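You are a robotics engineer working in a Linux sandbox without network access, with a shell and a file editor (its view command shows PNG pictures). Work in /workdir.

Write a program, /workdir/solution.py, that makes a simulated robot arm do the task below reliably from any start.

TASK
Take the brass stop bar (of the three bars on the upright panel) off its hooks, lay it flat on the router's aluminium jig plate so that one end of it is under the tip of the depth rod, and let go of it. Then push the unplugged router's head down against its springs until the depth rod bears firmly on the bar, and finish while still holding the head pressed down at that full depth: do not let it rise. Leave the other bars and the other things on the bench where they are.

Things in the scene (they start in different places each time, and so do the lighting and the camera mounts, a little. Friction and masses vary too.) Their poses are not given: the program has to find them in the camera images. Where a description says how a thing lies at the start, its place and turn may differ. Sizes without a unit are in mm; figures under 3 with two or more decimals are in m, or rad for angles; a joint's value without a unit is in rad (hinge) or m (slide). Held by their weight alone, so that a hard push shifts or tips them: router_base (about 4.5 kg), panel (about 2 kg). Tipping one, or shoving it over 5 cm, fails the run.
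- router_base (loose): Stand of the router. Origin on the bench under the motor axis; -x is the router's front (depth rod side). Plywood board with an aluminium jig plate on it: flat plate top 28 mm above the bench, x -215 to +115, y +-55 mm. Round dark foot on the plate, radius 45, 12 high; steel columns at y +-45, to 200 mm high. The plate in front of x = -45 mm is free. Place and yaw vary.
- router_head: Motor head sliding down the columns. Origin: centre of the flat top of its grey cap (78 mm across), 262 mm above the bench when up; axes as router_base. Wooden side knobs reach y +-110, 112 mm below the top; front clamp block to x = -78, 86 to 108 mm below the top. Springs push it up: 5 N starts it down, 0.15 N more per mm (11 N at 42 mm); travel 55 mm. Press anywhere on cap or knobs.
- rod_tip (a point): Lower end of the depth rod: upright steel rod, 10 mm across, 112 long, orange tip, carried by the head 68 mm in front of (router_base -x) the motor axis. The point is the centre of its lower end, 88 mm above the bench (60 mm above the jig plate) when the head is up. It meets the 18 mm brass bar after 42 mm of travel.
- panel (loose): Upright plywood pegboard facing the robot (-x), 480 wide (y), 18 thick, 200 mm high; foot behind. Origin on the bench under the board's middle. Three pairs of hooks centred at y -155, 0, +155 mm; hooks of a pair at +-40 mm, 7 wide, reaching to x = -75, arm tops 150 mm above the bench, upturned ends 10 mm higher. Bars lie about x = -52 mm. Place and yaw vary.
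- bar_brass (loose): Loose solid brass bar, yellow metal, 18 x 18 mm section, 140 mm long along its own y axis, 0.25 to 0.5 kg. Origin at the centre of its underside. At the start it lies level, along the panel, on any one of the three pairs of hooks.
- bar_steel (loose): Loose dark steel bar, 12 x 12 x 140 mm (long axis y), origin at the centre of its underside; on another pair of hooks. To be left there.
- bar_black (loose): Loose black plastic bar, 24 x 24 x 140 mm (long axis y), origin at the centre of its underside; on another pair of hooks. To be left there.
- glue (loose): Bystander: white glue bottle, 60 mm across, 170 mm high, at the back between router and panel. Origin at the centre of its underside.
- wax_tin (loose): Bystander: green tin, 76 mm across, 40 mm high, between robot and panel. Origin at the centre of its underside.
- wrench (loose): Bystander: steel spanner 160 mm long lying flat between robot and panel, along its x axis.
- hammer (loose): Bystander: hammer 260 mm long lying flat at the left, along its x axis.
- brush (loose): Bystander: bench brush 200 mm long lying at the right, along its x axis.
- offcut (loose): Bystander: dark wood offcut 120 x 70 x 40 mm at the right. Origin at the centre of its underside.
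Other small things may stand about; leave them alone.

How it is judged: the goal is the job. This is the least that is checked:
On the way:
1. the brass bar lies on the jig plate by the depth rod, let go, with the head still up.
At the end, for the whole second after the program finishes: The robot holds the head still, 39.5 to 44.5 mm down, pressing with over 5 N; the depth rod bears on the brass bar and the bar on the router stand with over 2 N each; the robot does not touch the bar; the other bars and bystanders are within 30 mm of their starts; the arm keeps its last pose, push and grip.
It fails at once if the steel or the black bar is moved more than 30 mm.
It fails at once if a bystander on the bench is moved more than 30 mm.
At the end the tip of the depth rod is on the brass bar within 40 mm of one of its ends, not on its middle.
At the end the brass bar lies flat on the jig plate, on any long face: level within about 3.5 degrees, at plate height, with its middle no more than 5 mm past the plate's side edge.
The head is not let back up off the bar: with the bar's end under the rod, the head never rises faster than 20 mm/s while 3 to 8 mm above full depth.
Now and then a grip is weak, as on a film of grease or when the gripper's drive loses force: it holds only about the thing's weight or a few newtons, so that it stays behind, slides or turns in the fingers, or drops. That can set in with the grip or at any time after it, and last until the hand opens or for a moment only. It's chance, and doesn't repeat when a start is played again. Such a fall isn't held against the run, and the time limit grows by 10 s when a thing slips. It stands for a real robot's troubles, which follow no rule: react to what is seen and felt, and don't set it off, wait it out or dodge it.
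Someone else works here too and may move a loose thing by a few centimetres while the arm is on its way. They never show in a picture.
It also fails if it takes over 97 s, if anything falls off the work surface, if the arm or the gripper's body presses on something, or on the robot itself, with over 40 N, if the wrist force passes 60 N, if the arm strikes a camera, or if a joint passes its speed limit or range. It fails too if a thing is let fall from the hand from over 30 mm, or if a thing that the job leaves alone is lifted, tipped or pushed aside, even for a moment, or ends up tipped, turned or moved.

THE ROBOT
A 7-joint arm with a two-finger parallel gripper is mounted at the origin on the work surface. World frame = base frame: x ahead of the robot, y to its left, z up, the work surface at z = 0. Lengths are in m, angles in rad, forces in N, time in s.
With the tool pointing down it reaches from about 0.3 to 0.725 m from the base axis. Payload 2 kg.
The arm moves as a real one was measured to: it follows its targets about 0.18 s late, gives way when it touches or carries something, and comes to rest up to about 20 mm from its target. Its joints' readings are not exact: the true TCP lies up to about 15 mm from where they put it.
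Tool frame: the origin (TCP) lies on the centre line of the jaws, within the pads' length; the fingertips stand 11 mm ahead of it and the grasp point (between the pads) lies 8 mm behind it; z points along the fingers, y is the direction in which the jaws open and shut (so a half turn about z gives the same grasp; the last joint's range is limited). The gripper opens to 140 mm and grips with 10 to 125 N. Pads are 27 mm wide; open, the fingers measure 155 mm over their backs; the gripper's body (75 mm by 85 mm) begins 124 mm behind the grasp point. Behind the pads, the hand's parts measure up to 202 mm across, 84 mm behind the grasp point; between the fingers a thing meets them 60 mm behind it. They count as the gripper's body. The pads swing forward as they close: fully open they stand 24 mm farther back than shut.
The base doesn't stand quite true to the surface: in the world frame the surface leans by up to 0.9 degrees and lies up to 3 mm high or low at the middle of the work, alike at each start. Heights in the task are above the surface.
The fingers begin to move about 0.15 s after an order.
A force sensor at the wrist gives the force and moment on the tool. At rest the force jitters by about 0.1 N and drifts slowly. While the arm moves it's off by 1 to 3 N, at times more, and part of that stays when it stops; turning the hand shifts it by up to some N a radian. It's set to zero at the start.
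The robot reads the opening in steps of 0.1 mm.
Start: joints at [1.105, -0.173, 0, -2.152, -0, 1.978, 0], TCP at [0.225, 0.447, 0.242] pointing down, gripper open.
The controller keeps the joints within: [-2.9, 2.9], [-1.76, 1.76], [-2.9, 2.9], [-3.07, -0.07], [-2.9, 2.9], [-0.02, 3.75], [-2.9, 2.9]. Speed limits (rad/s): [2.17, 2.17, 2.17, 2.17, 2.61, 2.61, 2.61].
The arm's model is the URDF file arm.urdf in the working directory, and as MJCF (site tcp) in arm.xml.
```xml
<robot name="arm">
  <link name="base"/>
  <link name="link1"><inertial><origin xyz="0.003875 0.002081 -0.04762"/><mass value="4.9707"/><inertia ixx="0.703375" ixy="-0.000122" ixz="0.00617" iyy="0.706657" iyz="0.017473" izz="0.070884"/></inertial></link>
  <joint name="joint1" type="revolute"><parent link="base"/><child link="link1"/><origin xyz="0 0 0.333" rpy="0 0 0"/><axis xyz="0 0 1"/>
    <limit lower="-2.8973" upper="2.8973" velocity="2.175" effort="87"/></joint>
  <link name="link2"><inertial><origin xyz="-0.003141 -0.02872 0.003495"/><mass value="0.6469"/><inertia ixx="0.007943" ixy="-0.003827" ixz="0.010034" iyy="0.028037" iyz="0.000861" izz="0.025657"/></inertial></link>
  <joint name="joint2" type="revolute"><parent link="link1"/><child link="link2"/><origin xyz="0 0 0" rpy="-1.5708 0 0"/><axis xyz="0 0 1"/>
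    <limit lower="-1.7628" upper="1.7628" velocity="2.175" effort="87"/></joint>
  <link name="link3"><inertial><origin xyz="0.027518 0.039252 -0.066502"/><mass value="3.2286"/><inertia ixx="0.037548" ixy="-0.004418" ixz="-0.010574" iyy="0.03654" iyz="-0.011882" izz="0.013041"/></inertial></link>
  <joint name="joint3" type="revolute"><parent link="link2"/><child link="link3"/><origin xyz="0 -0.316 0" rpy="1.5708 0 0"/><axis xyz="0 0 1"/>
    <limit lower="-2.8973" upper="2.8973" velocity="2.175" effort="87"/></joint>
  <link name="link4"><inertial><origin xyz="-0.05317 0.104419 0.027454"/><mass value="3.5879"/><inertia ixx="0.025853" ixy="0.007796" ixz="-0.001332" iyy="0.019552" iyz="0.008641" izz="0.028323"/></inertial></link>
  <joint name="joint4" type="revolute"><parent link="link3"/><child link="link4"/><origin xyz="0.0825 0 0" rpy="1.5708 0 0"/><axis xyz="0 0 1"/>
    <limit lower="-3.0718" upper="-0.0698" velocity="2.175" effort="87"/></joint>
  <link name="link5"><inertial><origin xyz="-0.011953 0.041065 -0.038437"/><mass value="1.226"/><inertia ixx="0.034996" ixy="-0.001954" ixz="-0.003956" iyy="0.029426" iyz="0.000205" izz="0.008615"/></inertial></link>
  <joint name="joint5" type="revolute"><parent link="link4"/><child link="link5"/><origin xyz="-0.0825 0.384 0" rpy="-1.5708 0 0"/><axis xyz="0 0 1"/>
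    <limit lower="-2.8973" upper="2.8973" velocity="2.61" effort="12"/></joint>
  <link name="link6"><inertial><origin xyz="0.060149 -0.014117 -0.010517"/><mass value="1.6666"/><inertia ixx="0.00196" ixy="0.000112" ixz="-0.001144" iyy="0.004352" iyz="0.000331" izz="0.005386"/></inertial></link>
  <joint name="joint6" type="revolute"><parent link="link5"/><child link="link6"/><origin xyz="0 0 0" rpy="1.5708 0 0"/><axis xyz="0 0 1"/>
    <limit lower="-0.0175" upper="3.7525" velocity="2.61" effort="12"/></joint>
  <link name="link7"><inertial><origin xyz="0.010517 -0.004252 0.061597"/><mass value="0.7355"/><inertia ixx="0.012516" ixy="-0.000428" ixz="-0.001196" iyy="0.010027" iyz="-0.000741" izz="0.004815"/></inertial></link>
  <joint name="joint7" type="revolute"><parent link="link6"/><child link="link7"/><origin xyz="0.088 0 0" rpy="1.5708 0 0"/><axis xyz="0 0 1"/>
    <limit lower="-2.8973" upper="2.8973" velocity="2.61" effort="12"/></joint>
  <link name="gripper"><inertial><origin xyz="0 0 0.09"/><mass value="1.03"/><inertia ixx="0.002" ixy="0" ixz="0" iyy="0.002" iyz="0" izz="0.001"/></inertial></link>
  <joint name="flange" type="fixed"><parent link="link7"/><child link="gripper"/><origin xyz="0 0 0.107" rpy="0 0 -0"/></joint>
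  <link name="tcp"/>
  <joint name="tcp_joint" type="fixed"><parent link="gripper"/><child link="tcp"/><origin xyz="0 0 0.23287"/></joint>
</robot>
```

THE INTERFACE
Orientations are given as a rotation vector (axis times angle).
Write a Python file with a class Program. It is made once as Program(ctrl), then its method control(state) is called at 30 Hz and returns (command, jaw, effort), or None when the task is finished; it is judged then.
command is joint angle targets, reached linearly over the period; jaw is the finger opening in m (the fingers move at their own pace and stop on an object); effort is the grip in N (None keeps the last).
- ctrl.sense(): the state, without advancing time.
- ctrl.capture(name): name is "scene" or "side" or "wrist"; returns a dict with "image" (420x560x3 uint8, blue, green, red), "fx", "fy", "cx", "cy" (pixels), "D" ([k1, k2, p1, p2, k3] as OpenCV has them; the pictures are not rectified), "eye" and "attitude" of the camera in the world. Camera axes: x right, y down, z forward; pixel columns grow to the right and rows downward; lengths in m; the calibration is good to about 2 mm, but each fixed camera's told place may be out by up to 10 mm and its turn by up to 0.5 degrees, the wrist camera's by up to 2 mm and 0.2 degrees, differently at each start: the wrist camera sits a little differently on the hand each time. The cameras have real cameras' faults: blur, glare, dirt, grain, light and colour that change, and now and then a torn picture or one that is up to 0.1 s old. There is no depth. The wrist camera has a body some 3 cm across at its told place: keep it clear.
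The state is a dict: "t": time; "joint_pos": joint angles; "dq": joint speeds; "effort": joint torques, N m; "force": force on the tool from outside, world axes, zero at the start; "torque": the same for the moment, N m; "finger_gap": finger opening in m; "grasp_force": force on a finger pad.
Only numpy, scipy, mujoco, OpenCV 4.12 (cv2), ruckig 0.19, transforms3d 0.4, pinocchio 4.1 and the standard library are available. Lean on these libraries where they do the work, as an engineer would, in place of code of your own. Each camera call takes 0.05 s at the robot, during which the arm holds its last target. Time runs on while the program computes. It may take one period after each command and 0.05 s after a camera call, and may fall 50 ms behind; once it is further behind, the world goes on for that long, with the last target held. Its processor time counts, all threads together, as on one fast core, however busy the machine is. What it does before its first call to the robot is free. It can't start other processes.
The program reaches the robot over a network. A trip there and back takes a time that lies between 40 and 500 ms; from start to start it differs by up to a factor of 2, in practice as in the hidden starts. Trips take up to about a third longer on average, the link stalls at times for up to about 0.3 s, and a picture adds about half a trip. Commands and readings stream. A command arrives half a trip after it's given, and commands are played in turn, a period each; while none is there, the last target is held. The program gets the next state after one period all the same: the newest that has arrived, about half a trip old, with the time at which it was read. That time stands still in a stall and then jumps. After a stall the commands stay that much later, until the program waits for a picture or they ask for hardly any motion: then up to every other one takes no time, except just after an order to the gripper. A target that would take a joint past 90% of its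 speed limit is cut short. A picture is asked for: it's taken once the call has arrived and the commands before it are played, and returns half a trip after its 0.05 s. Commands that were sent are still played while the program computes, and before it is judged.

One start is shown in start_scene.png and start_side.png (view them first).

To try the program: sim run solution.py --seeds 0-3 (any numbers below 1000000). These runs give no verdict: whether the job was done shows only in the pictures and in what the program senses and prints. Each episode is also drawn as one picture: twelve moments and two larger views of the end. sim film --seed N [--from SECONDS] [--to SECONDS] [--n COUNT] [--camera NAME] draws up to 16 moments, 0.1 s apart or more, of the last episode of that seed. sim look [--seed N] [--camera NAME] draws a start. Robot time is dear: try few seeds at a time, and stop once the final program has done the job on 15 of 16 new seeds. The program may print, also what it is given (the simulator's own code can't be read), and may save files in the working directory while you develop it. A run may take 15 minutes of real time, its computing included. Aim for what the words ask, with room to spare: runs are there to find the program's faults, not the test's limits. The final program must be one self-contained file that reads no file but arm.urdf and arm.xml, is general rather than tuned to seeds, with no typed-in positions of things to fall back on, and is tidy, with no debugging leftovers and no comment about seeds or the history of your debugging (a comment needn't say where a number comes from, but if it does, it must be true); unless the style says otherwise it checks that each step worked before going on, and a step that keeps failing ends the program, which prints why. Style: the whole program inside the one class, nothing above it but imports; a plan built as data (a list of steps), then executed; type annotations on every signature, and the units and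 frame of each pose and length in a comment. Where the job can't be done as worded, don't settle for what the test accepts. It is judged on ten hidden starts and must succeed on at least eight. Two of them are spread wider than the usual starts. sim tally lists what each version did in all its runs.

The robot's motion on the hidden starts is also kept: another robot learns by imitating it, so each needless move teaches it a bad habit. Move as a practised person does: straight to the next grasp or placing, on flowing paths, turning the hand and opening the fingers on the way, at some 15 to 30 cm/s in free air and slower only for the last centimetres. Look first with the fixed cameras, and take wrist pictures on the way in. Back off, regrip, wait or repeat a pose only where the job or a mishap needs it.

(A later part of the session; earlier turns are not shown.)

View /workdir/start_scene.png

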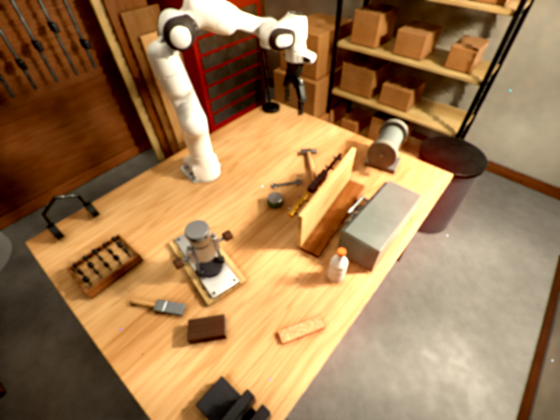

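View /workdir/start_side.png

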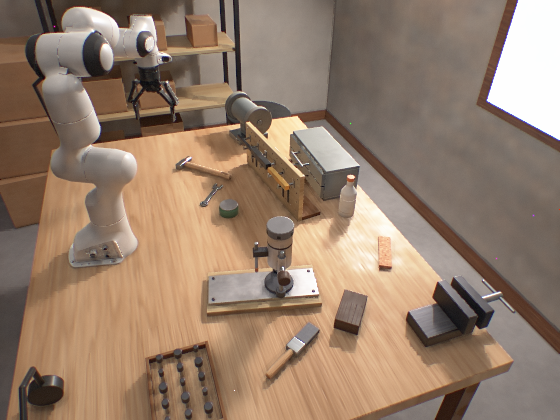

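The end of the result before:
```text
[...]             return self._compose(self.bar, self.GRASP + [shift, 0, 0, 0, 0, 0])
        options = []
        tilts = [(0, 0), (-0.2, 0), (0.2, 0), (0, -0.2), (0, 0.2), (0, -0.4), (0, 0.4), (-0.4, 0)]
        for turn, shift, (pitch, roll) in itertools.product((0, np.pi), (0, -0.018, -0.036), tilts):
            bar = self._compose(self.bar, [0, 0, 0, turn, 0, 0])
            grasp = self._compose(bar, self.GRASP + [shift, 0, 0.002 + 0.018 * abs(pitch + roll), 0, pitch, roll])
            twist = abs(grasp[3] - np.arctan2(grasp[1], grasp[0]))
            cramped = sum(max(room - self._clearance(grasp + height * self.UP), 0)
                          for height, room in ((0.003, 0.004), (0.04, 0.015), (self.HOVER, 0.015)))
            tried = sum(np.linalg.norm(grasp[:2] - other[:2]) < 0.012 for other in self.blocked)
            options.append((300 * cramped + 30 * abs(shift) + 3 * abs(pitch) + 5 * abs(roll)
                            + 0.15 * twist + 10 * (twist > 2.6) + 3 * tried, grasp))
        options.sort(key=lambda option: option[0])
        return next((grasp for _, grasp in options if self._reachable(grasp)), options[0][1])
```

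```bash
cd /workdir && wc -l solution.py && sed -n 1,480p solution.py
```

```bash
cd /workdir && sed -n 481,1000p solution.py
```

```text
1003 solution.py
import itertools
from collections.abc import Callable, Generator, Sequence
from types import SimpleNamespace
from typing import Any

import cv2
import mujoco
import numpy as np
import ruckig
from numpy.typing import ArrayLike
from scipy.optimize import least_squares
from scipy.spatial.transform import Rotation


class Program:
    """Lay the brass bar under the router's depth rod, then press the head down onto it.

    Lengths are in m, angles in rad and forces in N unless a comment says otherwise.
    A pose is [x, y, z, yaw, pitch, roll], in the world frame unless a comment names another.
    Panel and router frames are those of the task (panel, router_base).
    Bar frame: origin at the bar's centre, x along it, z up.
    Hand frame: origin at the TCP, z back up the fingers, y along the jaws' travel,
    x away from the wrist camera.
    """

    # A step yields once per control period and returns what went wrong, or None.
    Step = Generator[None, None, str | None]

    PERIOD = 1 / 30  # s

    # Shapes, in mm in the thing's own frame: kind, x, y and z extents, then the weights that
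    # the top edges and the other edges have when the shape is matched to a picture.
    PLYWOOD = ("box", -220, 120, -80, 80, 0, 20, 0.7, 0.3)
    CLAMP = ("box", -78, -35, -11, 11, 154, 176, 0.7, 0.7)
    MOTOR = ("cylinder", -37, 37, -37, 37, 110, 236, 0.0, 0.4)
    ROUTER = [
        PLYWOOD, CLAMP, MOTOR,
        ("box", -215, 115, -55, 55, 20, 28, 1.0, 0.0),  # jig plate
        ("box", -16, 16, 80, 110, 134, 166, 0.3, 0.3),  # knobs
        ("box", -16, 16, -110, -80, 134, 166, 0.3, 0.3),
        ("cylinder", -45, 45, -45, 45, 28, 40, 0.7, 0.7),  # foot
        ("cylinder", -39, 39, -39, 39, 236, 262, 1.5, 1.0),  # cap
        ("cylinder", -73, -63, -5, 5, 88, 200, 0.7, 0.7),  # depth rod
    ]
    FITTINGS = [  # of the router; too small to search the bench for
        *[("cylinder", -6, 6, y - 6, y + 6, 40, 200, 0.0, 0.0) for y in (-45, 45)],  # columns
        *[("cylinder", -204, -194, y - 5, y + 5, 28, 30, 2.0, 0.0) for y in (-43, 43)],  # screws
    ]
    BOARD = [
        ("box", -9, 9, -240, 240, 0, 200, 1.0, 0.5),  # pegboard
        ("box", 9, 90, -240, 240, 0, 12, 0.7, 0.3),  # its foot
    ]
    HOOKS = [("box", *x, y - 3.5, y + 3.5, 143, 150, 2.5, 0.0)  # the parts beside the bar
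             for x in ((-76, -62), (-42, -12)) for y in (-195, -115, -40, 40, 115, 195)]
    HUNG_BARS = [("box", -61, -43, y - 70, y + 70, 150, 168, 0.6, 0.3) for y in (-155, 0, 155)]
    BAR = [
        ("box", -70, 70, -9, 9, -9, 9, 1.0, 0.8),
        *[("box", x - 0.1, x + 0.1, -9, 9, -9, 9, 1.0, 0.5) for x in (-70, 70)],  # stress its ends
    ]
    HAND = [
        ("box", -63, 77, -9, 9, -16, 2, 0.0, 0.0),  # the bar, while it is carried
        ("box", -14, 14, -24, 24, -11, 50, 0.0, 0.0),  # pads, a little open
        ("box", -18, 18, -66, 66, 55, 132, 0.0, 0.0),  # linkage
        ("box", -38, 38, -43, 43, 132, 233, 0.0, 0.0),  # gripper body
        ("box", -100, -40, -45, 45, 195, 235, 0.0, 0.0),  # camera
        ("cylinder", -65, 65, -65, 65, 233, 400, 0.0, 0.0),  # wrist
    ]

    # Poses (m, rad) of a bar on each pair of hooks, panel frame.
    SLOTS = [np.array([-0.052, y, 0.159, np.pi / 2, 0, 0]) for y in (-0.155, 0.0, 0.155)]
    # Pose of the hand in the bar frame; set back to keep the gripper's body off the clamp block.
    GRASP = np.array([-0.007, 0, 0.007, 0, 0, 0])
    # Router frame (m, rad): the laid bar, the hand while it looks at the plate, the rod's tip
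    # at full depth, and the hand with shut fingertips on the raised cap.
    LAID = np.array([-0.127, 0, 0.037, 0, 0, 0])
    PLATE_LOOK = np.array([-0.19, 0, 0.135, 0, 0, 0])
    ROD = np.array([-0.068, 0, 0.046, 0, 0, 0])
    ON_CAP = np.array([0, 0, 0.274, 0, 0, 0])
    UP = np.array([0, 0, 1.0, 0, 0, 0])  # 1 m along z, for adding to a pose
    # Doubt (m, rad) in a rough pose of the panel or router, and of a bar resting on something.
    STANDING = [0.02, 0.02, 0.002, 0.1, 0.004, 0.004]
    RESTING = [0.02, 0.02, 0.0003, 0.2, 0.003, 0.002]
    HOVER = 0.085  # m above the grasp, where the last picture of the bar is taken
    CLEAR_HEIGHT = 0.31  # m, world z of a TCP that passes over everything on the bench
    DEPTH = 0.042  # m of head travel until the rod meets the bar
    OPENING = 0.045  # m between the pads; fits between the bar and the pegboard
    NARROW = 0.032  # m between the pads, for a bar that may lie close to other things
    GRIP = 60.0  # N
    BAR_WEIGHT = 3.7  # N, mid-range
    PRESS = 22.0  # N on the cap, of which the springs take about 11

    # The arm's give and stiction, fitted to its joint readings: joint stiffness (N m/rad),
    # stiffness at the flange (N/m, N m/rad), joint friction and standing torque error (N m).
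    JOINT_STIFFNESS = np.diag([40.0, 30, 50, 25, 35, 25, 10])
    FLANGE_STIFFNESS = np.diag([400.0, 400, 400, 15, 15, 15])
    FRICTION = np.array([0.55, 0.35, 0.0, 0.75, 0.64, 0.76, 0.44])
    TORQUE_BIAS = np.array([0.2, -1.5, 0.5, 1.2, 0.0, 0.18, 0.07])
    # True less read joint angles (rad), fitted so that wrist and fixed pictures agree.
    JOINT_ZEROS = np.array([-0.002, 0.0033, 0.0039, -0.0041, 0.0097, -0.0164, -0.0379])
    TOOL_AXES = np.diag([1.0, -1.0, -1.0])  # tool frame in the hand frame

    def __init__(self, ctrl: Any) -> None:
        cv2.setNumThreads(1)
        self.ctrl = ctrl
        self.arm = mujoco.MjModel.from_xml_path("arm.xml")
        self.arm_data = mujoco.MjData(self.arm)
        router, panel = self.ROUTER + self.FITTINGS, self.BOARD + self.HUNG_BARS
        self.shapes = {  # the number is the spacing of the edge samples, m
            "router sketch": self._shape(self.ROUTER, 0.03),
            "router": self._shape(router, 0.008),
            "panel sketch": self._shape(panel, 0.04),
            "panel": self._shape(panel + self.HOOKS, 0.01),
            "bare panel": self._shape(self.BOARD + self.HOOKS, 0.006),
            "bar sketch": self._shape(self.BAR, 0.012),
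            "bar": self._shape(self.BAR, 0.004),
        }
        bodies = "".join(f"<body><freejoint/>{self._geoms(parts)}</body>"
                         for parts in (self.HAND, panel + self.HOOKS, router))
        self.scene = mujoco.MjModel.from_xml_string(
            f'<mujoco><default><geom margin="0.04"/></default><worldbody>{bodies}</worldbody></mujoco>')
        self.scene.geom_contype[len(self.HAND):] = 0
        self.scene_data = mujoco.MjData(self.scene)

        # Poses found in the pictures (world), and the bar's pose in the hand frame.
        self.router = self.panel = self.bar = self.held = np.zeros(6)
        self.halted_at = np.zeros(6)  # the hand's pose when a move was last broken off
        self.bar_is = "hung"  # or "lying", or "lost" somewhere near self.bar
        self.blocked: list[np.ndarray] = []  # hand poses at which the fingers met something
        self.brassiness = np.zeros(3)  # colour evidence for each pair of hooks

        self.state = ctrl.sense()
        self.joints = np.array(self.state["joint_pos"])  # rad, where the arm is meant to be
        self.pose = self._hand_pose(self.joints)  # the same, as a pose of the hand
        self.heading = np.zeros(7)  # -1 to 1: the way each joint last moved
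        self.load = 0.0  # N expected on the hand, world z
        self.jaw = self.state["finger_gap"]  # m

        # Each step: name, action, the step to go back to if it fails, failures allowed.
        plan = [
            ("survey", self._survey, "survey", 3),
            ("find the bar", self._find_bar, "find the bar", 5),
            ("grip the bar", self._grip_bar, "find the bar", 4),
            ("carry the bar", self._carry_bar, "find the bar", 4),
            ("lay the bar", self._lay_bar, "check the bar", 3),
            ("check the bar", self._check_bar, "find the bar", 3),
            ("press the head", self._press_head, "check the bar", 2),
        ]
        self.script = self._execute(plan)

    def control(self, state: dict[str, Any]) -> tuple[np.ndarray, float, float] | None:
        self.state = state
        try:
            next(self.script)
        except StopIteration:
            return None
        command = self.joints + self._tracking_offset()
        return np.clip(command, *self.arm.jnt_range.T), self.jaw, self.GRIP

    def _execute(self, plan: list[tuple[str, Callable[[], Step], str, int]]) -> Step:
        names = [step[0] for step in plan]
        failures = dict.fromkeys(names, 0)
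        index = 0
        while index < len(plan):
            name, action, fallback, allowed = plan[index]
            fault = yield from action()
            if fault is None:
                index += 1
                continue
            failures[name] += 1
            print(f"{self.state['t']:.1f} s, {name}: {fault}")
            if failures[name] > allowed:
                print(f"Giving up: '{name}' failed {failures[name]} times.")
                return fault
            index = names.index(fallback)
        return None

    # ------------------------------------------------------------------ steps

    def _survey(self) -> Step:
        """Find router and panel with the fixed cameras, and judge which bar is the brass one."""
        views = [self._view(name) for name in ("side", "scene")]
        routers, router_match = self._find_on_bench("router", views)
        panels, panel_match = self._find_on_bench("panel", views)
        if min(router_match, panel_match) < 0.12:
            yield from self._hold(0.2)
            return "the fixed cameras do not show both the router and the panel"
        self.router, self.panel = routers.mean(0), panels.mean(0)
        # In doubt the middle bar is tried first, since the others can be seen from above it.
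        self.brassiness = 0.3 * (self._slot_colours(views[0], panels[0]) + [0, 0.05, 0])
        self.bar = self._compose(self.panel, self.SLOTS[self.brassiness.argmax()])
        return None

    def _find_bar(self) -> Step:
        """Bring the open hand over the bar and measure the bar with the wrist camera."""
        self.jaw, self.load = self.OPENING, 0.0
        if self.bar_is == "lost" and (fault := (yield from self._search_for_bar())):
            return fault
        for _ in range(4):
            hover = self._grasp_pose() + self.HOVER * self.UP
            yield from self._move(self._route(hover))
            view = yield from self._look()
            if self.bar_is == "hung":
                if not self._sight_panel(view):
                    yield from self._survey()
                    continue
                self.brassiness += self._slot_colours(view, self.panel)
                self.bar = self._compose(self.panel, self.SLOTS[self.brassiness.argmax()])
                if np.linalg.norm(self.bar[:2] - hover[:2]) > 0.09:
                    continue
            if not self._sight_bar(view):
                if np.linalg.norm(self.bar[:2] - hover[:2]) > 0.02:
                    continue
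                break
            if np.linalg.norm(self._grasp_pose()[:2] - hover[:2]) < 0.04:
                return None
        self.bar_is = "lost"
        return "the brass bar is not where it was expected"

    def _search_for_bar(self) -> Step:
        """Look down for a fallen bar: where it was lost, then before the panel and the router."""
        spots = [self.bar, self.panel + 0.14 * self._backward(self.panel),
                 self.router + 0.2 * self._backward(self.router)]
        for spot in spots:
            # With the TCP a little beyond the spot, the camera sees it clear of the fingers.
            over = np.r_[spot[:2], self.CLEAR_HEIGHT, self.pose[3], 0, 0]
            yield from self._move(self._route(over - 0.03 * self._backward(over)))
            if self._spot_bar((yield from self._look()), spot):
                return None
        return "the fallen bar is nowhere to be seen"

    def _grip_bar(self) -> Step:
        """Come down around the bar and close on it."""
        grasp = self._grasp_pose()
        rest = self.state["force"][2]
        opening = self.jaw = self.OPENING if self.bar_is == "hung" else self.NARROW

        def unhindered() -> bool:
            return self.state["force"][2] - rest < 7

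        arrived = yield from self._move([grasp + 0.055 * self.UP, grasp], unhindered, creep=0.015)
        yield from self._settle()
        if not (arrived and unhindered()):
            self.blocked.append(grasp)
            yield from self._move([grasp + self.HOVER * self.UP])
            return "the fingers met something on the way down"
        for _ in range(3):
            self.jaw = 0.0
            yield from self._until(lambda: self.state["finger_gap"] < 0.021, 1.5)
            yield from self._until(self._firm, 0.5)
            if self._firm():
                self.held = self._relative(self._hand_pose(), self.bar) * [1, 0, 1, 0, 1, 0]
                return None
            too_weak = self._holding()
            self.jaw = opening
            yield from self._until(lambda: self.state["finger_gap"] > opening - 0.003, 1.5)
            if not too_weak:
                break
        yield from self._move([grasp + self.HOVER * self.UP])
        return "the fingers did not get a firm hold of the bar"

    def _carry_bar(self) -> Step:
        """Lift the bar clear, swing it to the front of the plate and measure both there."""
        start, self.load = self.pose, -self.BAR_WEIGHT
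        path = self._carry_path()

        def just_lifted(hand: np.ndarray) -> bool:
            return bool(np.linalg.norm(hand[:2] - start[:2]) < 0.015)

        def secure() -> bool:
            return self._firm() or (self._holding() and not just_lifted(self._hand_pose()))

        for _ in range(4):
            arrived = yield from self._move(path, secure)
            if not arrived and self._holding():
                yield from self._put_back(start)
                return "the grip went weak as the bar was lifted"
            if arrived:
                view = yield from self._look()
            if not self._holding():
                hand = self.halted_at if not arrived else view.hand
                if not just_lifted(hand):
                    self.bar, self.bar_is = hand, "lost"
                return "the bar slipped out of the fingers"
            found = self._sight_router(view)
            if not found:
                self._resurvey_router()
            look = self._compose(self.router, self.PLATE_LOOK)
            if found and np.linalg.norm(look[:2] - self.pose[:2]) < 0.05:
                self._sight_held_bar(view)
                return None
            path = [look]
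        yield from self._move(self._route(start + self.HOVER * self.UP), self._holding)
        yield from self._put_back(start)
        return "the wrist camera does not show the router"

    def _put_back(self, grasp: np.ndarray) -> Step:
        """Lower the bar onto where it was taken from, and let go."""
        rise = np.clip(self.pose[2] - grasp[2], 0, 0.06)
        yield from self._move([grasp + rise * self.UP, grasp], self._holding, creep=0.01)
        self.jaw, self.load = self.OPENING, 0.0
        yield from self._hold(0.35)

    def _lay_bar(self) -> Step:
        """Bring the bar's end in under the rod, set it down, see that it lies right and let go."""
        hanging = self.state["force"][2]
        down = self._laying_pose()
        # The way in passes below the rod's tip and stays above the foot.
        back = self._backward(self.router)
        path = [down + 0.03 * (back + self.UP), down + 0.002 * back + 0.014 * self.UP, down]
        for _ in range(4):
            self.load = -self.BAR_WEIGHT
            if not (yield from self._move(path, self._holding, creep=0.015)):
                break
            yield from self._shift(0.0, 0.0, 0.2)
            view = yield from self._look(0.2)
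            if not (self._holding() and self._sight_router(view)):
                break
            self._sight_held_bar(view)
            self.bar = self._compose(view.hand, self.held)
            end = self._relative(self.router, self._compose(self.bar, [0.057, 0, 0, 0, 0, 0]))  # router frame
            if np.all(np.abs(end[:2] - self.ROD[:2]) < [0.007, 0.005]):
                break
            down = self._laying_pose() + (self.pose - view.hand) * [1, 1, 0, 1, 0, 0]
            path = [self.pose + 0.02 * self.UP, down + 0.02 * self.UP, down]
        for _ in range(3):
            if self.state["force"][2] - hanging > 1.5 or not self._holding():
                break
            yield from self._shift(-0.005, 0.0, 0.2)
            yield from self._settle()
        slipped = not self._holding()
        self.bar, self.bar_is = self._compose(self.router, self.LAID), "lying"
        self.jaw, self.load = self.OPENING, 0.0
        yield from self._hold(0.35)
        return "the bar slipped out of the fingers" if slipped else None

    def _check_bar(self) -> Step:
        """Rise to just over the cap, shutting the fingers, and see the bar's end under the rod."""
        cap, back = self._cap_pose(), self._backward(self.router)
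        over = cap + 0.035 * self.UP - 0.3 * cap[4] * back  # a leaning hand sees the bar from further back
        path = [over]
        if self.pose[2] < self.router[2] + 0.15:
            path = [self.pose + 0.01 * back + 0.09 * self.UP, cap + 0.115 * back + 0.05 * self.UP, over]
        yield from self._move(path, shut_above=self.router[2] + 0.15)
        for _ in range(3):
            view = yield from self._look()
            laid = self._relative(self.router, self.bar)
            if self._sight_router(view):
                self.bar = self._compose(self.router, laid)
                if self._sight_bar(self._without(view, self.router, [self.CLAMP, self.MOTOR])):
                    break
        else:
            self.bar_is = "lost"
            return "the bar is not to be seen on the plate"
        rod = self._relative(self.bar, self._compose(self.router, self.ROD))  # bar frame
        if not (0.034 < abs(rod[0]) < 0.067 and abs(rod[1]) < 0.008):
            return f"the rod is not over the bar's end: {np.round(rod[:2] * 1e3)} mm from its middle"
        axis = self._relative(self.bar, self.router)  # bar frame
        if np.linalg.norm(np.maximum(np.abs(axis[:2]) - [0.07, 0.009], 0)) < 0.042:
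            return "the bar's end rests on the router's foot"
        return None

    def _press_head(self) -> Step:
        """Push the cap down until the rod bears on the bar, and stay there."""
        touch = self._cap_pose()
        rest = self.state["force"][2]

        def brace_for_springs() -> bool:
            self.load = float(np.interp(touch[2] - self.pose[2], [-0.004, 0.002, self.DEPTH], [0, 5, 11.3]))
            return True

        yield from self._move([touch + 0.01 * self.UP, touch - self.DEPTH * self.UP],
                              brace_for_springs, creep=self.DEPTH + 0.005)
        yield from self._shift(0.0, self.PRESS, 0.5)
        yield from self._settle()
        for _ in range(4):
            lacking = self.PRESS - (self.state["force"][2] - rest)
            if lacking < 4:
                break
            yield from self._shift(0.0, self.load + min(lacking, 7), 0.4)
            yield from self._settle()
        push = self.state["force"][2] - rest
        depth = touch[2] - self._hand_pose()[2]
        if push > self.PRESS - 5 and abs(depth - self.DEPTH) < 0.007:
            print(f"Done: holding the head {depth * 1e3:.0f} mm down with {push:.0f} N.")
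            return None
        yield from self._shift(0.0, 11.0, 0.5)
        yield from self._shift(0.012, 9.0, 2.5)  # eases the head off gently
        yield from self._shift(self.DEPTH, 0.0, 1.0)
        return f"the head stopped {depth * 1e3:.0f} mm down under {push:.0f} N"

    def _holding(self) -> bool:
        return 0.009 < self.state["finger_gap"] < 0.028

    def _firm(self) -> bool:
        return self._holding() and self.state["grasp_force"] > 0.45 * self.GRIP

    # --------------------------------------------------------------- planning

    def _grasp_pose(self) -> np.ndarray:
        """The hand's pose for taking the bar: the usual grasp if there is room for it."""
        if self.bar_is == "hung":
            # Panel frame, m: the pads must pass between the two hooks.
            along = self._relative(self.panel, self.bar)[1]
            off_centre = along - min((slot[1] for slot in self.SLOTS), key=lambda y: abs(y - along))
            shift = np.clip(off_centre, -0.012, 0.012) - off_centre
            return self._compose(self.bar, self.GRASP + [shift, 0, 0, 0, 0, 0])
        options = []
        tilts = [(0, 0), (-0.2, 0), (0.2, 0), (0, -0.2), (0, 0.2), (0, -0.4), (0, 0.4), (-0.4, 0)]
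        for turn, shift, (pitch, roll) in itertools.product((0, np.pi), (0, -0.018, -0.036), tilts):
            bar = self._compose(self.bar, [0, 0, 0, turn, 0, 0])
            grasp = self._compose(bar, self.GRASP + [shift, 0, 0.002 + 0.018 * abs(pitch + roll), 0, pitch, roll])
            twist = abs(grasp[3] - np.arctan2(grasp[1], grasp[0]))
            cramped = sum(max(room - self._clearance(grasp + height * self.UP), 0)
                          for height, room in ((0.003, 0.004), (0.04, 0.015), (self.HOVER, 0.015)))
            tried = sum(np.linalg.norm(grasp[:2] - other[:2]) < 0.012 for other in self.blocked)
            options.append((300 * cramped + 30 * abs(shift) + 3 * abs(pitch) + 5 * abs(roll)
                            + 0.15 * twist + 10 * (twist > 2.6) + 3 * tried, grasp))
        options.sort(key=lambda option: option[0])
        return next((grasp for _, grasp in options if self._reachable(grasp)), options[0][1])

    def _carry_path(self) -> list[np.ndarray]:
        """Waypoints of the hand from where it has gripped the bar to where it looks at the plate."""
        look = self._compose(self.router, self.PLATE_LOOK)

        def clear_of_hooks(pose: np.ndarray, distance: float) -> np.ndarray:
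            """The pose, drawn out if need be to `distance` m in front of the panel."""
            return pose + max(self._relative(self.panel, pose)[0] + distance, 0) * self._backward(self.panel)

        if self.bar_is == "hung":
            # Up over the hooks' ends, out, and along the front of the row to its end, so that
            # the bar cannot fall on the other bars.
            out, above = clear_of_hooks(self.pose + 0.07 * self.UP, 0.13), look + 0.09 * self.UP
            first, last = (self._relative(self.panel, pose)[1] for pose in (out, above))  # m, panel y
            row_end = out + np.clip((first + 0.23) / (first - last), 0.2, 0.8) * (above - out)
            return [self.pose + 0.05 * self.UP, out, clear_of_hooks(row_end, 0.15), above, look]
        lifted = self.pose + self.HOVER * self.UP
        x, y = self._relative(self.panel, self.pose)[:2]  # m, panel frame
        if x < 0 and abs(y) < 0.3:
            lifted = clear_of_hooks(lifted, 0.16)
        return [self.pose + 0.06 * self.UP, lifted, *self._route(look, lifted)]

    def _laying_pose(self) -> np.ndarray:
        """The hand's pose that puts the bar, as it is held now, in its place on the plate."""
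        down = self._compose(self._compose(self.router, self.LAID), self._relative(self.held, np.zeros(6)))
        down[4] = np.clip(down[4], -0.45, 0.0)  # rad; a bar turned further is levelled by the plate
        return down

    def _cap_pose(self) -> np.ndarray:
        """The hand's pose on the raised cap; at the limit of the arm's reach it leans back a little."""
        lean = np.interp(np.linalg.norm(self.router[:2]), [0.67, 0.77], [0, 0.25])
        return self._compose(self.router, self.ON_CAP + [0, 0, 0.012 * lean, 0, -lean, 0])

    def _route(self, goal: np.ndarray, start: np.ndarray | None = None) -> list[np.ndarray]:
        """Waypoints to the goal: straight if the way is clear, else over panel and router."""
        start = self.pose if start is None else start
        needed = min(0.025, 0.8 * self._clearance(start), 0.8 * self._clearance(goal))
        if all(self._clearance(pose) >= needed for pose in np.linspace(start, goal, 20)):
            return [goal]
        return [pose + max(self.CLEAR_HEIGHT - pose[2], 0) * self.UP for pose in (start, goal)] + [goal]

    def _clearance(self, hand: np.ndarray) -> float:
        """Distance (m, at most 0.04) from the hand at this pose, with its load, to the panel and the router."""
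        self.scene.geom_contype[0] = self.scene.geom_conaffinity[0] = self.load < 0
        for body, pose in enumerate((hand, self.panel, self.router)):
            quat = Rotation.from_euler("ZYX", pose[3:]).as_quat(scalar_first=True)
            self.scene_data.qpos[7 * body:7 * body + 7] = [*pose[:3], *quat]
        mujoco.mj_kinematics(self.scene, self.scene_data)
        mujoco.mj_collision(self.scene, self.scene_data)
        return float(np.min(self.scene_data.contact.dist, initial=0.04))

    # ----------------------------------------------------------------- motion

    def _move(self, waypoints: list[np.ndarray], keep_on: Callable[[], bool] | None = None,
              creep: float = 0.0, shut_above: float = np.inf) -> Generator[None, None, bool]:
        """Flow through the waypoints, slowly for the last `creep` m; brake if keep_on fails.

        The fingers shut once the TCP is higher than `shut_above` (m, world z).
        """
        curve = self._round_corners([self.pose, *waypoints])
        steps = np.diff(curve, axis=0)
```

```text
        # A radian of turn takes as long as 0.18 m of travel.
        arc = np.r_[0, np.cumsum(np.maximum(np.linalg.norm(steps[:, :3], axis=1),
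                                            0.18 * np.linalg.norm(steps[:, 3:], axis=1)) + 1e-9)]
        timing, goal, now = ruckig.Ruckig(1, self.PERIOD), ruckig.InputParameter(1), ruckig.OutputParameter(1)
        goal.max_acceleration, goal.max_jerk = [0.6], [2.5]
        # Each leg: where it ends (m along the path), the speed there and the top speed (m/s).
        legs = [(arc[-1], 0.0, 0.05 if creep else 0.28)]
        if 0 < creep < arc[-1] - 0.01:
            legs.insert(0, (arc[-1] - creep, 0.05, 0.2))
        unbroken = True
        for end, end_speed, top_speed in legs:
            goal.target_position, goal.target_velocity, goal.max_velocity = [end], [end_speed], [top_speed]
            result = ruckig.Result.Working
            while result == ruckig.Result.Working:
                if unbroken and keep_on is not None and not keep_on():
                    unbroken, self.halted_at = False, self._hand_pose()
                    goal.control_interface = ruckig.ControlInterface.Velocity
                    goal.target_velocity, goal.max_acceleration, goal.max_jerk = [0.0], [1.5], [12.0]
                result = timing.update(goal, now)
                now.pass_to_input(goal)
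                self._aim(np.array([np.interp(now.new_position[0], arc, axis) for axis in curve.T]))
                if self.pose[2] > shut_above:
                    self.jaw = 0.0
                yield
            if not unbroken:
                break
        return unbroken

    @staticmethod
    def _round_corners(poses: list[np.ndarray]) -> np.ndarray:
        """Dense poses along a polyline whose corners are cut by parabolas at most 70 mm long a side."""
        u = np.linspace(0, 1, 25)[:, None]
        curve = [poses[0][None]]
        for before, corner, after in zip(poses, poses[1:], poses[2:]):
            enter, leave = (corner + (other - corner)
                            * min(0.5, 0.07 / (np.linalg.norm((other - corner)[:3]) + 1e-9))
                            for other in (before, after))
            curve.append((1 - u) ** 2 * enter + 2 * u * (1 - u) * corner + u ** 2 * leave)
        return np.vstack([*curve, poses[-1]])

    def _shift(self, rise: float, load: float, seconds: float) -> Step:
        """Smoothly raise the hand (m, world z) and change the load it is braced for (N)."""
        pose, first = self.pose, self.load
        for u in np.linspace(0, 1, round(seconds / self.PERIOD) + 1)[1:]:
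            blend = u * u * (3 - 2 * u)
            self._aim(pose + blend * rise * self.UP)
            self.load = first + blend * (load - first)
            yield

    def _hold(self, seconds: float) -> Step:
        yield from self._until(lambda: False, seconds)

    def _until(self, done: Callable[[], bool], seconds: float) -> Step:
        for _ in range(round(seconds / self.PERIOD)):
            if done():
                break
            yield

    def _settle(self) -> Step:
        """Wait until the readings show the arm at rest."""
        yield from self._hold(0.25)
        yield from self._until(lambda: np.abs(self.state["dq"]).max() < 0.02, 1.5)

    def _look(self, wait: float = 0.3) -> Generator[None, None, SimpleNamespace]:
        """Take a wrist picture once the arm has had `wait` s to catch up with its target."""
        yield from self._hold(wait)
        return self._view("wrist")

    def _aim(self, pose: np.ndarray) -> None:
        """Make the pose the hand's next target."""
        joints = self._solve(pose, self.joints, 3)
        self.heading = np.clip(self.heading + np.clip((joints - self.joints) / 0.002, -0.4, 0.4), -1, 1)
        self.joints, self.pose = joints, pose

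    def _reachable(self, pose: np.ndarray) -> bool:
        bearing = np.arctan2(pose[1], pose[0])
        joints = self._solve(pose, np.array([bearing, 0.3, 0, -2.3, 0, 2.6, bearing - pose[3]]), 12)
        return bool(np.linalg.norm(self._hand_pose(joints)[:3] - pose[:3]) < 0.001)

    def _solve(self, pose: np.ndarray, joints: np.ndarray, rounds: int) -> np.ndarray:
        """Joints (rad) for a pose of the hand, from a first guess; the elbow stays in the arm's plane."""
        wanted = self._rotation(pose) @ self.TOOL_AXES
        low, high = self.arm.jnt_range.T
        weights = np.array([1, 1, 1, 0.3, 0.3, 0.3])  # at a limit, tilt gives way before position
        for _ in range(rounds):
            position, axes = self._forward(joints)
            jacobian = weights[:, None] * self._jacobian(position)
            jacobian[:, 2] = 0
            error = weights * np.r_[pose[:3] - position, Rotation.from_matrix(wanted @ axes.T).as_rotvec()]
            step = np.linalg.solve(jacobian.T @ jacobian + 1e-4 * np.eye(7), jacobian.T @ error)
            joints = np.clip(joints + step, low + 0.06, high - 0.06)
        return joints

    def _tracking_offset(self) -> np.ndarray:
        """How far (rad) the targets must lead the joints to overcome friction and the load."""
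        position, _ = self._forward(self.joints)
        flange = self._jacobian(self.arm_data.body("gripper").xpos)
        stiffness = self.JOINT_STIFFNESS + flange.T @ self.FLANGE_STIFFNESS @ flange
        torque = self.TORQUE_BIAS + self.FRICTION * self.heading - self.load * self._jacobian(position)[2]
        return np.linalg.solve(stiffness, torque)

    def _forward(self, joints: np.ndarray) -> tuple[np.ndarray, np.ndarray]:
        """Position (m) and axes of the tool frame in the world, for joint angles as read."""
        self.arm_data.qpos[:] = joints + self.JOINT_ZEROS
        mujoco.mj_kinematics(self.arm, self.arm_data)
        mujoco.mj_comPos(self.arm, self.arm_data)
        tcp = self.arm_data.site("tcp")
        return tcp.xpos.copy(), tcp.xmat.reshape(3, 3).copy()

    def _jacobian(self, point: np.ndarray) -> np.ndarray:
        """Jacobian of a point (m, world) of the hand, at the joints last given to _forward."""
        jacobian = np.zeros((6, 7))
        mujoco.mj_jac(self.arm, self.arm_data, jacobian[:3], jacobian[3:], point, self.arm.body("gripper").id)
        return jacobian

    def _hand_pose(self, joints: np.ndarray | None = None) -> np.ndarray:
        """Pose of the hand at the given joints, by default those last read."""
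        position, axes = self._forward(self.state["joint_pos"] if joints is None else joints)
        return self._as_pose(position, axes @ self.TOOL_AXES)

    # ------------------------------------------------------------------ poses

    @staticmethod
    def _rotation(pose: ArrayLike) -> np.ndarray:
        return Rotation.from_euler("ZYX", np.asarray(pose)[..., 3:]).as_matrix()

    @staticmethod
    def _as_pose(position: np.ndarray, axes: np.ndarray) -> np.ndarray:
        """The yaw is taken within half a turn of the position's bearing, as the last joint needs."""
        yaw, pitch, roll = Rotation.from_matrix(axes).as_euler("ZYX")
        bearing = np.arctan2(position[1], abs(position[0]))
        return np.r_[position, bearing + (yaw - bearing + np.pi) % (2 * np.pi) - np.pi, pitch, roll]

    def _compose(self, frame: ArrayLike, local: ArrayLike) -> np.ndarray:
        """The pose that `local`, given in `frame`, has outside that frame."""
        axes = self._rotation(frame)
        return self._as_pose(frame[:3] + axes @ local[:3], axes @ self._rotation(local))

    @staticmethod
    def _backward(frame: np.ndarray) -> np.ndarray:
        """1 m along a frame's -x (towards the robot for panel and router), for adding to a pose."""
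        return np.array([-np.cos(frame[3]), -np.sin(frame[3]), 0, 0, 0, 0])

    def _relative(self, frame: np.ndarray, pose: np.ndarray) -> np.ndarray:
        """The pose as seen in `frame`."""
        axes = self._rotation(frame).T
        return self._as_pose(axes @ (pose[:3] - frame[:3]), axes @ self._rotation(pose))

    # --------------------------------------------------------- finding things

    def _find_on_bench(self, name: str, views: list[SimpleNamespace]) -> tuple[np.ndarray, float]:
        """Search the arm's whole reach for a thing that roughly faces the robot.

        Returns its pose by each fixed camera (their calibrations differ) and how well it matches.
        """
        sketch, shape = self.shapes[name + " sketch"], self.shapes[name]
        layers = [self._grid([0.56, 0, 0, yaw, 0, 0], [0.27, 0.56], [31, 63])
                  for yaw in np.arange(-1.2, 1.01, 0.1)]
        scores = np.concatenate([sum(self._match(sketch, view, layer, 3) for view in views) for layer in layers])
        results = []
        for pose in self._peaks(np.vstack(layers), scores, 5):
            poses = self._grid(pose, [0.02, 0.02, 0, 0.08], [7, 7, 1, 7])
            pose = poses[sum(self._match(shape, view, poses, 2) for view in views).argmax()]
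            poses = self._grid(pose, [0.016, 0.016, 0, 0.03], [9, 9, 1, 5])
            scores = np.array([self._match(shape, view, poses, 0) for view in views])
            results.append((poses[scores.argmax(1)], float(scores.max(1).mean())))
        return max(results, key=lambda result: result[1])

    def _resurvey_router(self) -> None:
        routers, match = self._find_on_bench("router", [self._view(name) for name in ("side", "scene")])
        if match > 0.12:
            self.router = routers.mean(0)

    def _sight_panel(self, view: SimpleNamespace) -> bool:
        def score(poses: np.ndarray, reach: int) -> np.ndarray:
            return self._match(self.shapes["panel"], view, poses, reach) + 0.5 * self._bar_row(view, poses)

        pose, support = self._refine(self.shapes["bare panel"], view, self._track(score, self.panel), self.STANDING)
        if support > 0.4:
            self.panel = pose
        return support > 0.4

    def _sight_router(self, view: SimpleNamespace) -> bool:
        def score(poses: np.ndarray, reach: int) -> np.ndarray:
            return self._match(self.shapes["router"], view, poses, reach)

        pose, support = self._refine(self.shapes["router"], view, self._track(score, self.router), self.STANDING)
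        if support > 0.4:
            self.router = pose
        return support > 0.4

    def _track(self, score: Callable[[np.ndarray, int], np.ndarray], pose: np.ndarray) -> np.ndarray:
        """The best scoring pose within some 7 cm of the last: the thing may have been moved."""
        poses = self._grid(pose * [1, 1, 0, 1, 0, 0], [0.07, 0.07, 0, 0.2], [15, 15, 1, 9])
        results = []
        for pose in self._peaks(poses, score(poses, 5), 4):
            near = self._grid(pose, [0.009, 0.009, 0, 0.04], [7, 7, 1, 7])
            near = self._grid(near[score(near, 2).argmax()], [0.003, 0.003, 0.003, 0.012], [5, 5, 3, 3])
            scores = score(near, 0)
            results.append((scores.max(), near[scores.argmax()]))
        return max(results, key=lambda result: result[0])[1]

    def _bar_row(self, view: SimpleNamespace, panels: np.ndarray) -> np.ndarray:
        """For each pose of the panel: how much its bars differ from wood, less its gaps.

        The hooks are almost evenly spaced, so their edges alone also fit one hook further on.
        """
        bars = [slot[1] + along for slot in self.SLOTS for along in np.linspace(-0.06, 0.06, 9)]
        gaps = [-0.24, -0.08, -0.075, 0.075, 0.08, 0.24]  # m, panel y
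        means = []
        for row in (bars, gaps):
            pixels = self._project_all(view, np.array([[-0.052, y, 0.165] for y in row]), panels)
            unlike = np.minimum(np.abs(self._sample(view.yellow, pixels)), 0.25)
            means.append((unlike.sum(1) + 0.05) / (self._sample(view.free, pixels).sum(1) + 0.3))
        return means[0] - means[1]

    def _slot_colours(self, view: SimpleNamespace, panel: np.ndarray) -> np.ndarray:
        """For each pair of hooks: above 0 if its bar looks yellow, below if grey, 0 if unseen."""
        line = np.linspace([-0.06, 0, 0.007], [0.06, 0, 0.007], 25)  # m, bar frame
        colours = []
        for slot in self.SLOTS:
            pixels = self._project(view, self._place(line, self._compose(panel, slot)))
            colours.append(np.clip(self._sample(view.yellow, pixels) + 0.1 * self._sample(view.free, pixels),
                                   -0.3, 0.3).mean())
        return np.array(colours)

    def _sight_bar(self, view: SimpleNamespace) -> bool:
        """Measure the bar within a few centimetres of where it is thought to be."""
        local = self._grid(np.zeros(6), [0.04, 0.028, 0, 0.3], [21, 15, 1, 13])  # bar frame
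        poses = local + self.bar
        poses[:, :3] = self._place(local[:, :3], self.bar)
        pose, quality = self._fit_bar(view, poses, self.RESTING, 2 * np.linalg.norm(local[:, :2], axis=1))
        if quality > 0.5:
            self.bar = pose
        return quality > 0.5

    def _sight_held_bar(self, view: SimpleNamespace) -> None:
        """Measure how the bar sits between the pads now: it may have slid or turned."""
        local = self._grid(self.held, [0.03, 0.002, 0, 0, 0.6], [31, 3, 1, 1, 9])  # hand frame
        poses = np.c_[self._place(local[:, :3], view.hand), Rotation.from_matrix(
            self._rotation(view.hand) @ self._rotation(local)).as_euler("ZYX")]
        change = np.abs(local - self.held) @ [3, 0, 0, 0, 0.6, 0]
        pose, quality = self._fit_bar(view, poses, [0.01, 0.01, 0.001, 0.02, 0.02, 0.002], change)
        if quality > 0.4:
            held = self._relative(view.hand, pose)
            turned = abs(held[4] - self.held[4]) > 0.2  # less is within the picture's doubt
            self.held = np.r_[held[:2], self.held[2], 0, held[4] if turned else self.held[4], 0]

    def _spot_bar(self, view: SimpleNamespace, spot: np.ndarray) -> bool:
        """Search one picture for the bar on the bench around a spot, on the plate and on the hooks."""
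        # Plywood is yellowish too, so it is blanked wherever it cannot be the bar.
        bench = self._without(self._without(view, self.router, [self.PLYWOOD]), self.panel, self.BOARD[:1])
        plate = self._without(view, self.router, [self.CLAMP, self.MOTOR])
        any_turn, slight_turn = np.arange(-1.57, 1.57, 0.075), np.arange(-0.3, 0.31, 0.075)
        # Each area: how a bar there is, the picture, its centre, half extents (m), the turns tried.
        areas = [("lying", bench, np.r_[spot[:2], self.panel[2] + 0.009, 0, 0, 0], 0.24, 0.24, any_turn),
                 ("lying", plate, self._compose(self.router, self.LAID), 0.09, 0.054, any_turn),
                 ("hung", view, self._compose(self.panel, self.SLOTS[1]), 0.21, 0.02, slight_turn)]
        results = []
        for bar_is, view, centre, length, width, turns in areas:
            places = self._grid(np.zeros(6), [length, width], [round(length / 0.003), round(width / 0.003)])
            places[:, :3] = self._place(places[:, :3], centre)
            places = places[self._sample(view.free, self._project(view, places[:, :3])) > 0.5]
< truncated lines 264-282 >
...at],
                 handicap: np.ndarray | float = 0.0) -> tuple[np.ndarray, float]:
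        """Refine the best of the poses; the quality (0 to 1) needs both edges and colour to agree."""
        scores = np.zeros(len(poses))
        turns = np.unique(poses[:, 3:5].round(1), axis=0, return_inverse=True)[1].ravel()
        for turn in range(turns.max() + 1):
            scores[turns == turn] = self._match_bar(self.shapes["bar"], view, poses[turns == turn], 1)
        pose, support = self._refine(self.shapes["bar"], view, poses[(scores - handicap).argmax()], doubt)
        colour = self._bar_colour(view, pose[None])[0]
        return pose, support * float(np.interp(colour, [0, 0.12, 0.3], [0, 0.85, 1]))

    def _match_bar(self, shape: SimpleNamespace, view: SimpleNamespace, poses: np.ndarray, reach: int) -> np.ndarray:
        return self._match(shape, view, poses, reach) + 1.5 * self._bar_colour(view, poses)

    def _bar_colour(self, view: SimpleNamespace, poses: np.ndarray) -> np.ndarray:
        """How much yellower than its surroundings a bar at each pose would be."""
        # Bar frame, m: points on the top face, beside the bar, and just beyond its ends.
        top = [[x, y, 0.009] for x in np.linspace(-0.066, 0.066, 7) for y in (-0.004, 0.004)]
        beside = [[x, y, 0] for x in (-0.05, 0, 0.05) for y in (-0.02, 0.02)]
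        beyond = [[x, 0, 0] for x in (-0.08, -0.076, 0.076, 0.08)]
        contrast = np.zeros(len(poses))
        for points, share, least in ((top, 1.0, -0.3), (beside, -0.6, -0.15), (beyond, -0.4, -0.15)):
            pixels = self._project_all(view, np.array(points), poses)
            seen = np.maximum(self._sample(view.free, pixels).sum(1), 0.4 * len(points))
            contrast += share * np.maximum(self._sample(view.yellow, pixels), least).sum(1) / seen
        return contrast

    # ------------------------------------------- matching shapes to a picture

    @staticmethod
    def _geoms(parts: list[tuple]) -> str:
        """The parts as MJCF geoms."""
        xml = ""
        for kind, *extents, _, _ in parts:
            box = np.reshape(extents, (3, 2)) / 1e3
            size = np.ptp(box, axis=1)[[0, 1, 2] if kind == "box" else [0, 2]] / 2
            xml += f'<geom type="{kind}" pos="{" ".join(map(str, box.mean(1)))}" size="{" ".join(map(str, size))}"/>'
        return xml

    def _shape(self, parts: list[tuple], spacing: float) -> SimpleNamespace:
        """Edge samples (rows of point in m, direction, weight; own frame) and a solid to cast rays at."""
        rows, cylinders = [], []
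        for kind, *extents, top, other in parts:
            box = np.reshape(extents, (3, 2)) / 1e3
            if kind == "box":
                for a, b in itertools.combinations(np.array(list(itertools.product(*box))), 2):
                    if np.count_nonzero(a != b) == 1 and np.linalg.norm(a - b) > 0.0075:
                        rows += self._edge(a, b, spacing, top if a[2] == b[2] == box[2, 1] else other)
                continue
            centre, radius = box.mean(1)[:2], np.ptp(box[0]) / 2
            for angle in np.linspace(0, 2 * np.pi, max(8, round(2 * np.pi * radius / spacing)), endpoint=False):
                c, s = np.cos(angle), np.sin(angle)
                rows += [[*(centre + [radius * c, radius * s]), z, -s, c, 0, weight]
                         for z, weight in zip(box[2], (other, top))]
            cylinders.append((centre, radius, np.array(self._edge(*np.outer(box[2], [0, 0, 1]), spacing, other))))
        model = mujoco.MjModel.from_xml_string(f"<mujoco><worldbody>{self._geoms(parts)}</worldbody></mujoco>")
        data = mujoco.MjData(model)
        mujoco.mj_forward(model, data)
        return SimpleNamespace(edges=np.array(rows), cylinders=cylinders, model=model, data=data)

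    @staticmethod
    def _edge(a: np.ndarray, b: np.ndarray, spacing: float, weight: float) -> list[list[float]]:
        length = np.linalg.norm(b - a)
        count = max(1, round(length / spacing))
        return [[*(a + (b - a) * (k + 0.5) / count), *((b - a) / length), weight] for k in range(count)]

    def _outline(self, shape: SimpleNamespace, view: SimpleNamespace,
                 pose: np.ndarray) -> tuple[np.ndarray, np.ndarray, np.ndarray]:
        """The edge samples that the thing itself does not hide: points (m, own frame), normals
        in the picture, and weights."""
        eye = (view.eye - pose[:3]) @ self._rotation(pose)
        rows = [shape.edges]
        for centre, radius, side in shape.cylinders:
            away = eye[:2] - centre
            spread = np.arccos(radius / max(np.linalg.norm(away), radius))
            for angle in np.arctan2(away[1], away[0]) + np.array([-spread, spread]):
                rows.append(side + np.r_[centre + [radius * np.cos(angle), radius * np.sin(angle)], np.zeros(5)])
        rows = np.vstack(rows)
        rows = rows[rows[:, 6] > 0]
        rays = rows[:, :3] - eye
        distance = np.linalg.norm(rays, axis=1)
        hit = np.zeros(len(rows))
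        mujoco.mj_multiRay(shape.model, shape.data, eye, (rays / distance[:, None]).ravel(), None, 1, -1,
                           np.zeros(len(rows), np.int32), hit, None, len(rows), 10.0)
        rows = rows[(hit < 0) | (hit > distance - 0.002)]
        points = rows[:, :3]
        along = (self._project(view, self._place(points + 1e-3 * rows[:, 3:6], pose))
                 - self._project(view, self._place(points, pose)))
        length = np.linalg.norm(along, axis=1) + 1e-9
        return points, along[:, ::-1] * [1, -1] / length[:, None], rows[:, 6] * length / length.max()

    def _match(self, shape: SimpleNamespace, view: SimpleNamespace, poses: np.ndarray, reach: int) -> np.ndarray:
        """For poses of much the same turn: how well edges within `reach` pixels follow the outline."""
        points, normals, weights = self._outline(shape, view, poses.mean(0))
        if reach not in view.spread:
            disc = cv2.getStructuringElement(cv2.MORPH_ELLIPSE, (2 * reach + 1,) * 2)
            maps = [cv2.GaussianBlur(cv2.dilate(edge, disc), (0, 0), 0.6 * reach) if reach else edge
                    for edge in view.edges]
            view.spread[reach] = np.vstack([(edge - edge.mean()) * view.free for edge in maps])
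        height, count = view.free.shape[0], len(view.edges)
        layer = np.round(np.arctan2(normals[:, 1], normals[:, 0]) * count / np.pi) % count
        pixels = self._project_all(view, points, poses)
        weights = (weights / weights.sum()).astype(np.float32)
        in_view = self._sample(view.free, pixels) @ weights if view.close_up else 1.0
        pixels[..., 1] = np.clip(pixels[..., 1], 0, height - 1) + (layer * height).astype(np.float32)
        return self._sample(view.spread[reach], pixels) @ weights / (0.9 * in_view + 0.1)

    def _refine(self, shape: SimpleNamespace, view: SimpleNamespace, guess: np.ndarray,
                doubt: list[float]) -> tuple[np.ndarray, float]:
        """Pull the outline onto the picture's edges; `doubt` is the guess's spread (m, rad).

        Returns the pose and the share of the outline in view that lies on an edge.
        """
        pose, support = guess, 0.0
        for reach in (4.0, 2.5, 1.5):  # pixels
            points, normals, weights = self._outline(shape, view, pose)
            pixels = self._project(view, self._place(points, pose))
            seen = self._sample(view.free, pixels) > 0.99
            if seen.sum() < 20:
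                return guess, 0.0
            points, normals, weights, pixels = points[seen], normals[seen], weights[seen], pixels[seen]
            offsets = np.arange(-reach - 1, reach + 1.01, 0.25)
            probes = pixels[:, None] + offsets[:, None] * normals[:, None]
            slope = np.linalg.norm(sum(self._sample(view.slopes[axis], probes) * normals[:, axis, None, None]
                                       for axis in (0, 1)), axis=2)
            crest = (slope[:, 1:-1] >= slope[:, :-2]) & (slope[:, 1:-1] > slope[:, 2:])
            crests = slope[:, 1:-1] * crest
            best = (crests * np.exp(-0.5 * (offsets[1:-1] / reach) ** 2)).argmax(1)
            strength = crests[np.arange(len(best)), best] / self._sample(view.grain, pixels)
            trust = strength ** 2 / (1 + strength ** 2)
            found = pixels + offsets[1:-1][best, None] * normals

            def misses(trial: np.ndarray) -> np.ndarray:
                return ((self._project(view, self._place(points, trial)) - found) * normals).sum(1)

            def residuals(trial: np.ndarray) -> np.ndarray:
                miss = misses(trial)
                return np.r_[np.sqrt(weights) * trust * miss / np.sqrt(1 + (2 * miss / reach) ** 2),
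                             (trial - guess) / doubt]

            pose = least_squares(residuals, pose, x_scale=doubt, max_nfev=6).x
            support = float(np.average((trust > 0.4) & (np.abs(misses(pose)) < 1.5), weights=weights))
        return pose, support

    def _view(self, camera: str) -> SimpleNamespace:
        """Take a picture and turn it into maps that do not depend on its exposure."""
        shot = self.ctrl.capture(camera)
        matrix = np.array([[shot["fx"], 0, shot["cx"]], [0, shot["fy"], shot["cy"]], [0, 0, 1]])
        image = cv2.undistort(shot["image"], matrix, np.asarray(shot["D"])).astype(np.float32)
        image = cv2.GaussianBlur(image, (0, 0), 0.8)
        free = np.zeros(image.shape[:2], np.float32)  # 1 where the picture shows the scene
        free[4:-4, 4:-4] = 1
        eye, axes = np.asarray(shot["eye"]), Rotation.from_rotvec(shot["attitude"]).as_matrix()
        if camera == "wrist":
            self.state = self.ctrl.sense()
            self._mask_fingers(free)
            # Its told place comes from the joint readings, so it shares their error.
            told_tcp, told_axes = self._forward(self.state["joint_pos"] - self.JOINT_ZEROS)
            tcp, tool_axes = self._forward(self.state["joint_pos"])
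            correction = tool_axes @ told_axes.T
            eye, axes = tcp + correction @ (eye - told_tcp), correction @ axes
        level = float(image.mean())
        logarithm = np.log(image + np.float32(0.1 * level + 1))
        yellow = cv2.GaussianBlur(logarithm[..., 1] - logarithm[..., 0], (0, 0), 0.7)
        yellow = (yellow - np.median(yellow[::3, ::3][free[::3, ::3] > 0])) * free

        # Colour structure tensor, scaled by the local contrast and split into 12 directions.
        gx, gy = (cv2.Sobel(logarithm, -1, *order, scale=1 / 8) for order in ((1, 0), (0, 1)))
        add = np.ones((1, 3), np.float32)
        xx, xy, yy = (cv2.GaussianBlur(cv2.transform(term, add), (0, 0), 0.7) for term in (gx * gx, gx * gy, gy * gy))
        contrast = np.sqrt(xx + yy)
        floor = 1.5 * np.median(contrast[::4, ::4]) + 0.7 * cv2.blur(contrast, (21, 21)) + 1e-4
        size, angle = cv2.cartToPolar(xx - yy, 2 * xy)
        size /= xx + yy + floor ** 2
        edges = [size * np.square(np.square(np.maximum(np.cos(angle - np.float32(k * np.pi / 6)), 0)))
                 for k in range(12)]

        slopes = [cv2.Sobel(image, -1, *order, scale=1 / 8) for order in ((1, 0), (0, 1))]
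        grain = 2 * np.median(contrast[::4, ::4]) * (cv2.blur(cv2.transform(image, add / 3), (9, 9)) + 0.1 * level + 1)
        return SimpleNamespace(
            eye=eye, lens=matrix @ axes.T, hand=self._hand_pose(), close_up=camera == "wrist",
            free=free, yellow=yellow, edges=edges, spread={}, slopes=slopes, grain=grain + 1e-3)

    def _mask_fingers(self, free: np.ndarray) -> None:
        """Blank the fingers in a wrist picture; their outlines (pixels) shift with the opening."""
        half = 775 * self.state["finger_gap"]
        left = [(293 - half, 224), (316 - half, 224), (319 - half, 270), (352 - 0.8 * half, 380),
                (360, 380), (360, 420), (115 - half, 420), (248 - half, 271), (282 - half, 250)]
        right = [(305 + half, 224), (328 + half, 224), (352 + half, 262), (392 + half, 270),
                 (545 + half, 420), (340, 420), (340, 380), (338 + 0.8 * half, 380), (304 + half, 270)]
        for outline in (left, right):
            cv2.fillPoly(free, [np.int32(outline)], 0)

    def _without(self, view: SimpleNamespace, pose: np.ndarray, parts: list[tuple]) -> SimpleNamespace:
        """A copy of the view in which these parts of the thing at `pose` are blanked."""
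        free = view.free.copy()
        for part in parts:
            corners = self._place(np.array(list(itertools.product(*np.reshape(part[1:7], (3, 2)) / 1e3))), pose)
            if ((corners - view.eye) @ view.lens[2]).min() > 0.02:
                cv2.fillConvexPoly(free, cv2.convexHull(np.int32(self._project(view, corners))), 0)
        return SimpleNamespace(**{**vars(view), "free": free, "yellow": view.yellow * free, "spread": {}})

    def _place(self, points: np.ndarray, pose: np.ndarray) -> np.ndarray:
        """World positions (m) of points given in the frame of a pose."""
        return points @ self._rotation(pose).T + pose[:3]

    @staticmethod
    def _project(view: SimpleNamespace, points: np.ndarray) -> np.ndarray:
        """Pixels of world points (m)."""
        rays = (points - view.eye) @ view.lens.T
        return rays[:, :2] / rays[:, 2:]

    def _project_all(self, view: SimpleNamespace, points: np.ndarray, poses: np.ndarray) -> np.ndarray:
        """Pixels of a thing's points (m, own frame) at each of many poses."""
        turned = poses[:1] if (poses[:, 3:] == poses[0, 3:]).all() else poses
        rays = (view.lens @ self._rotation(turned)).astype(np.float32) @ points.T.astype(np.float32)
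        rays = rays + ((poses[:, :3] - view.eye) @ view.lens.T).astype(np.float32)[..., None]
        return cv2.merge([rays[:, 0] / rays[:, 2], rays[:, 1] / rays[:, 2]])

    @staticmethod
    def _sample(image: np.ndarray, pixels: np.ndarray) -> np.ndarray:
        """The image's values at a list or a table of pixels; 0 outside it."""
        table = np.asarray(pixels, np.float32).reshape(-1, pixels.shape[-2], 2)
        values = cv2.remap(image, table, None, cv2.INTER_LINEAR)
        return values if pixels.ndim == 3 else values[0]

    @staticmethod
    def _grid(centre: ArrayLike, spans: Sequence[float], counts: Sequence[int]) -> np.ndarray:
        """Poses around a centre, reaching `spans` (m, rad) to each side in its first coordinates."""
        axes = [np.linspace(-span, span, count) for span, count in zip(spans, counts)]
        axes += [[0.0]] * (6 - len(axes))
        return np.stack(np.meshgrid(*axes, indexing="ij"), -1).reshape(-1, 6) + centre

    @staticmethod
    def _peaks(poses: np.ndarray, scores: np.ndarray, count: int) -> list[np.ndarray]:
        """The best few poses that differ by at least 25 mm or 0.15 rad."""
        order = np.argsort(-scores)[:2000]
        poses, peaks = poses[order], []
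        while len(poses) and len(peaks) < count:
```

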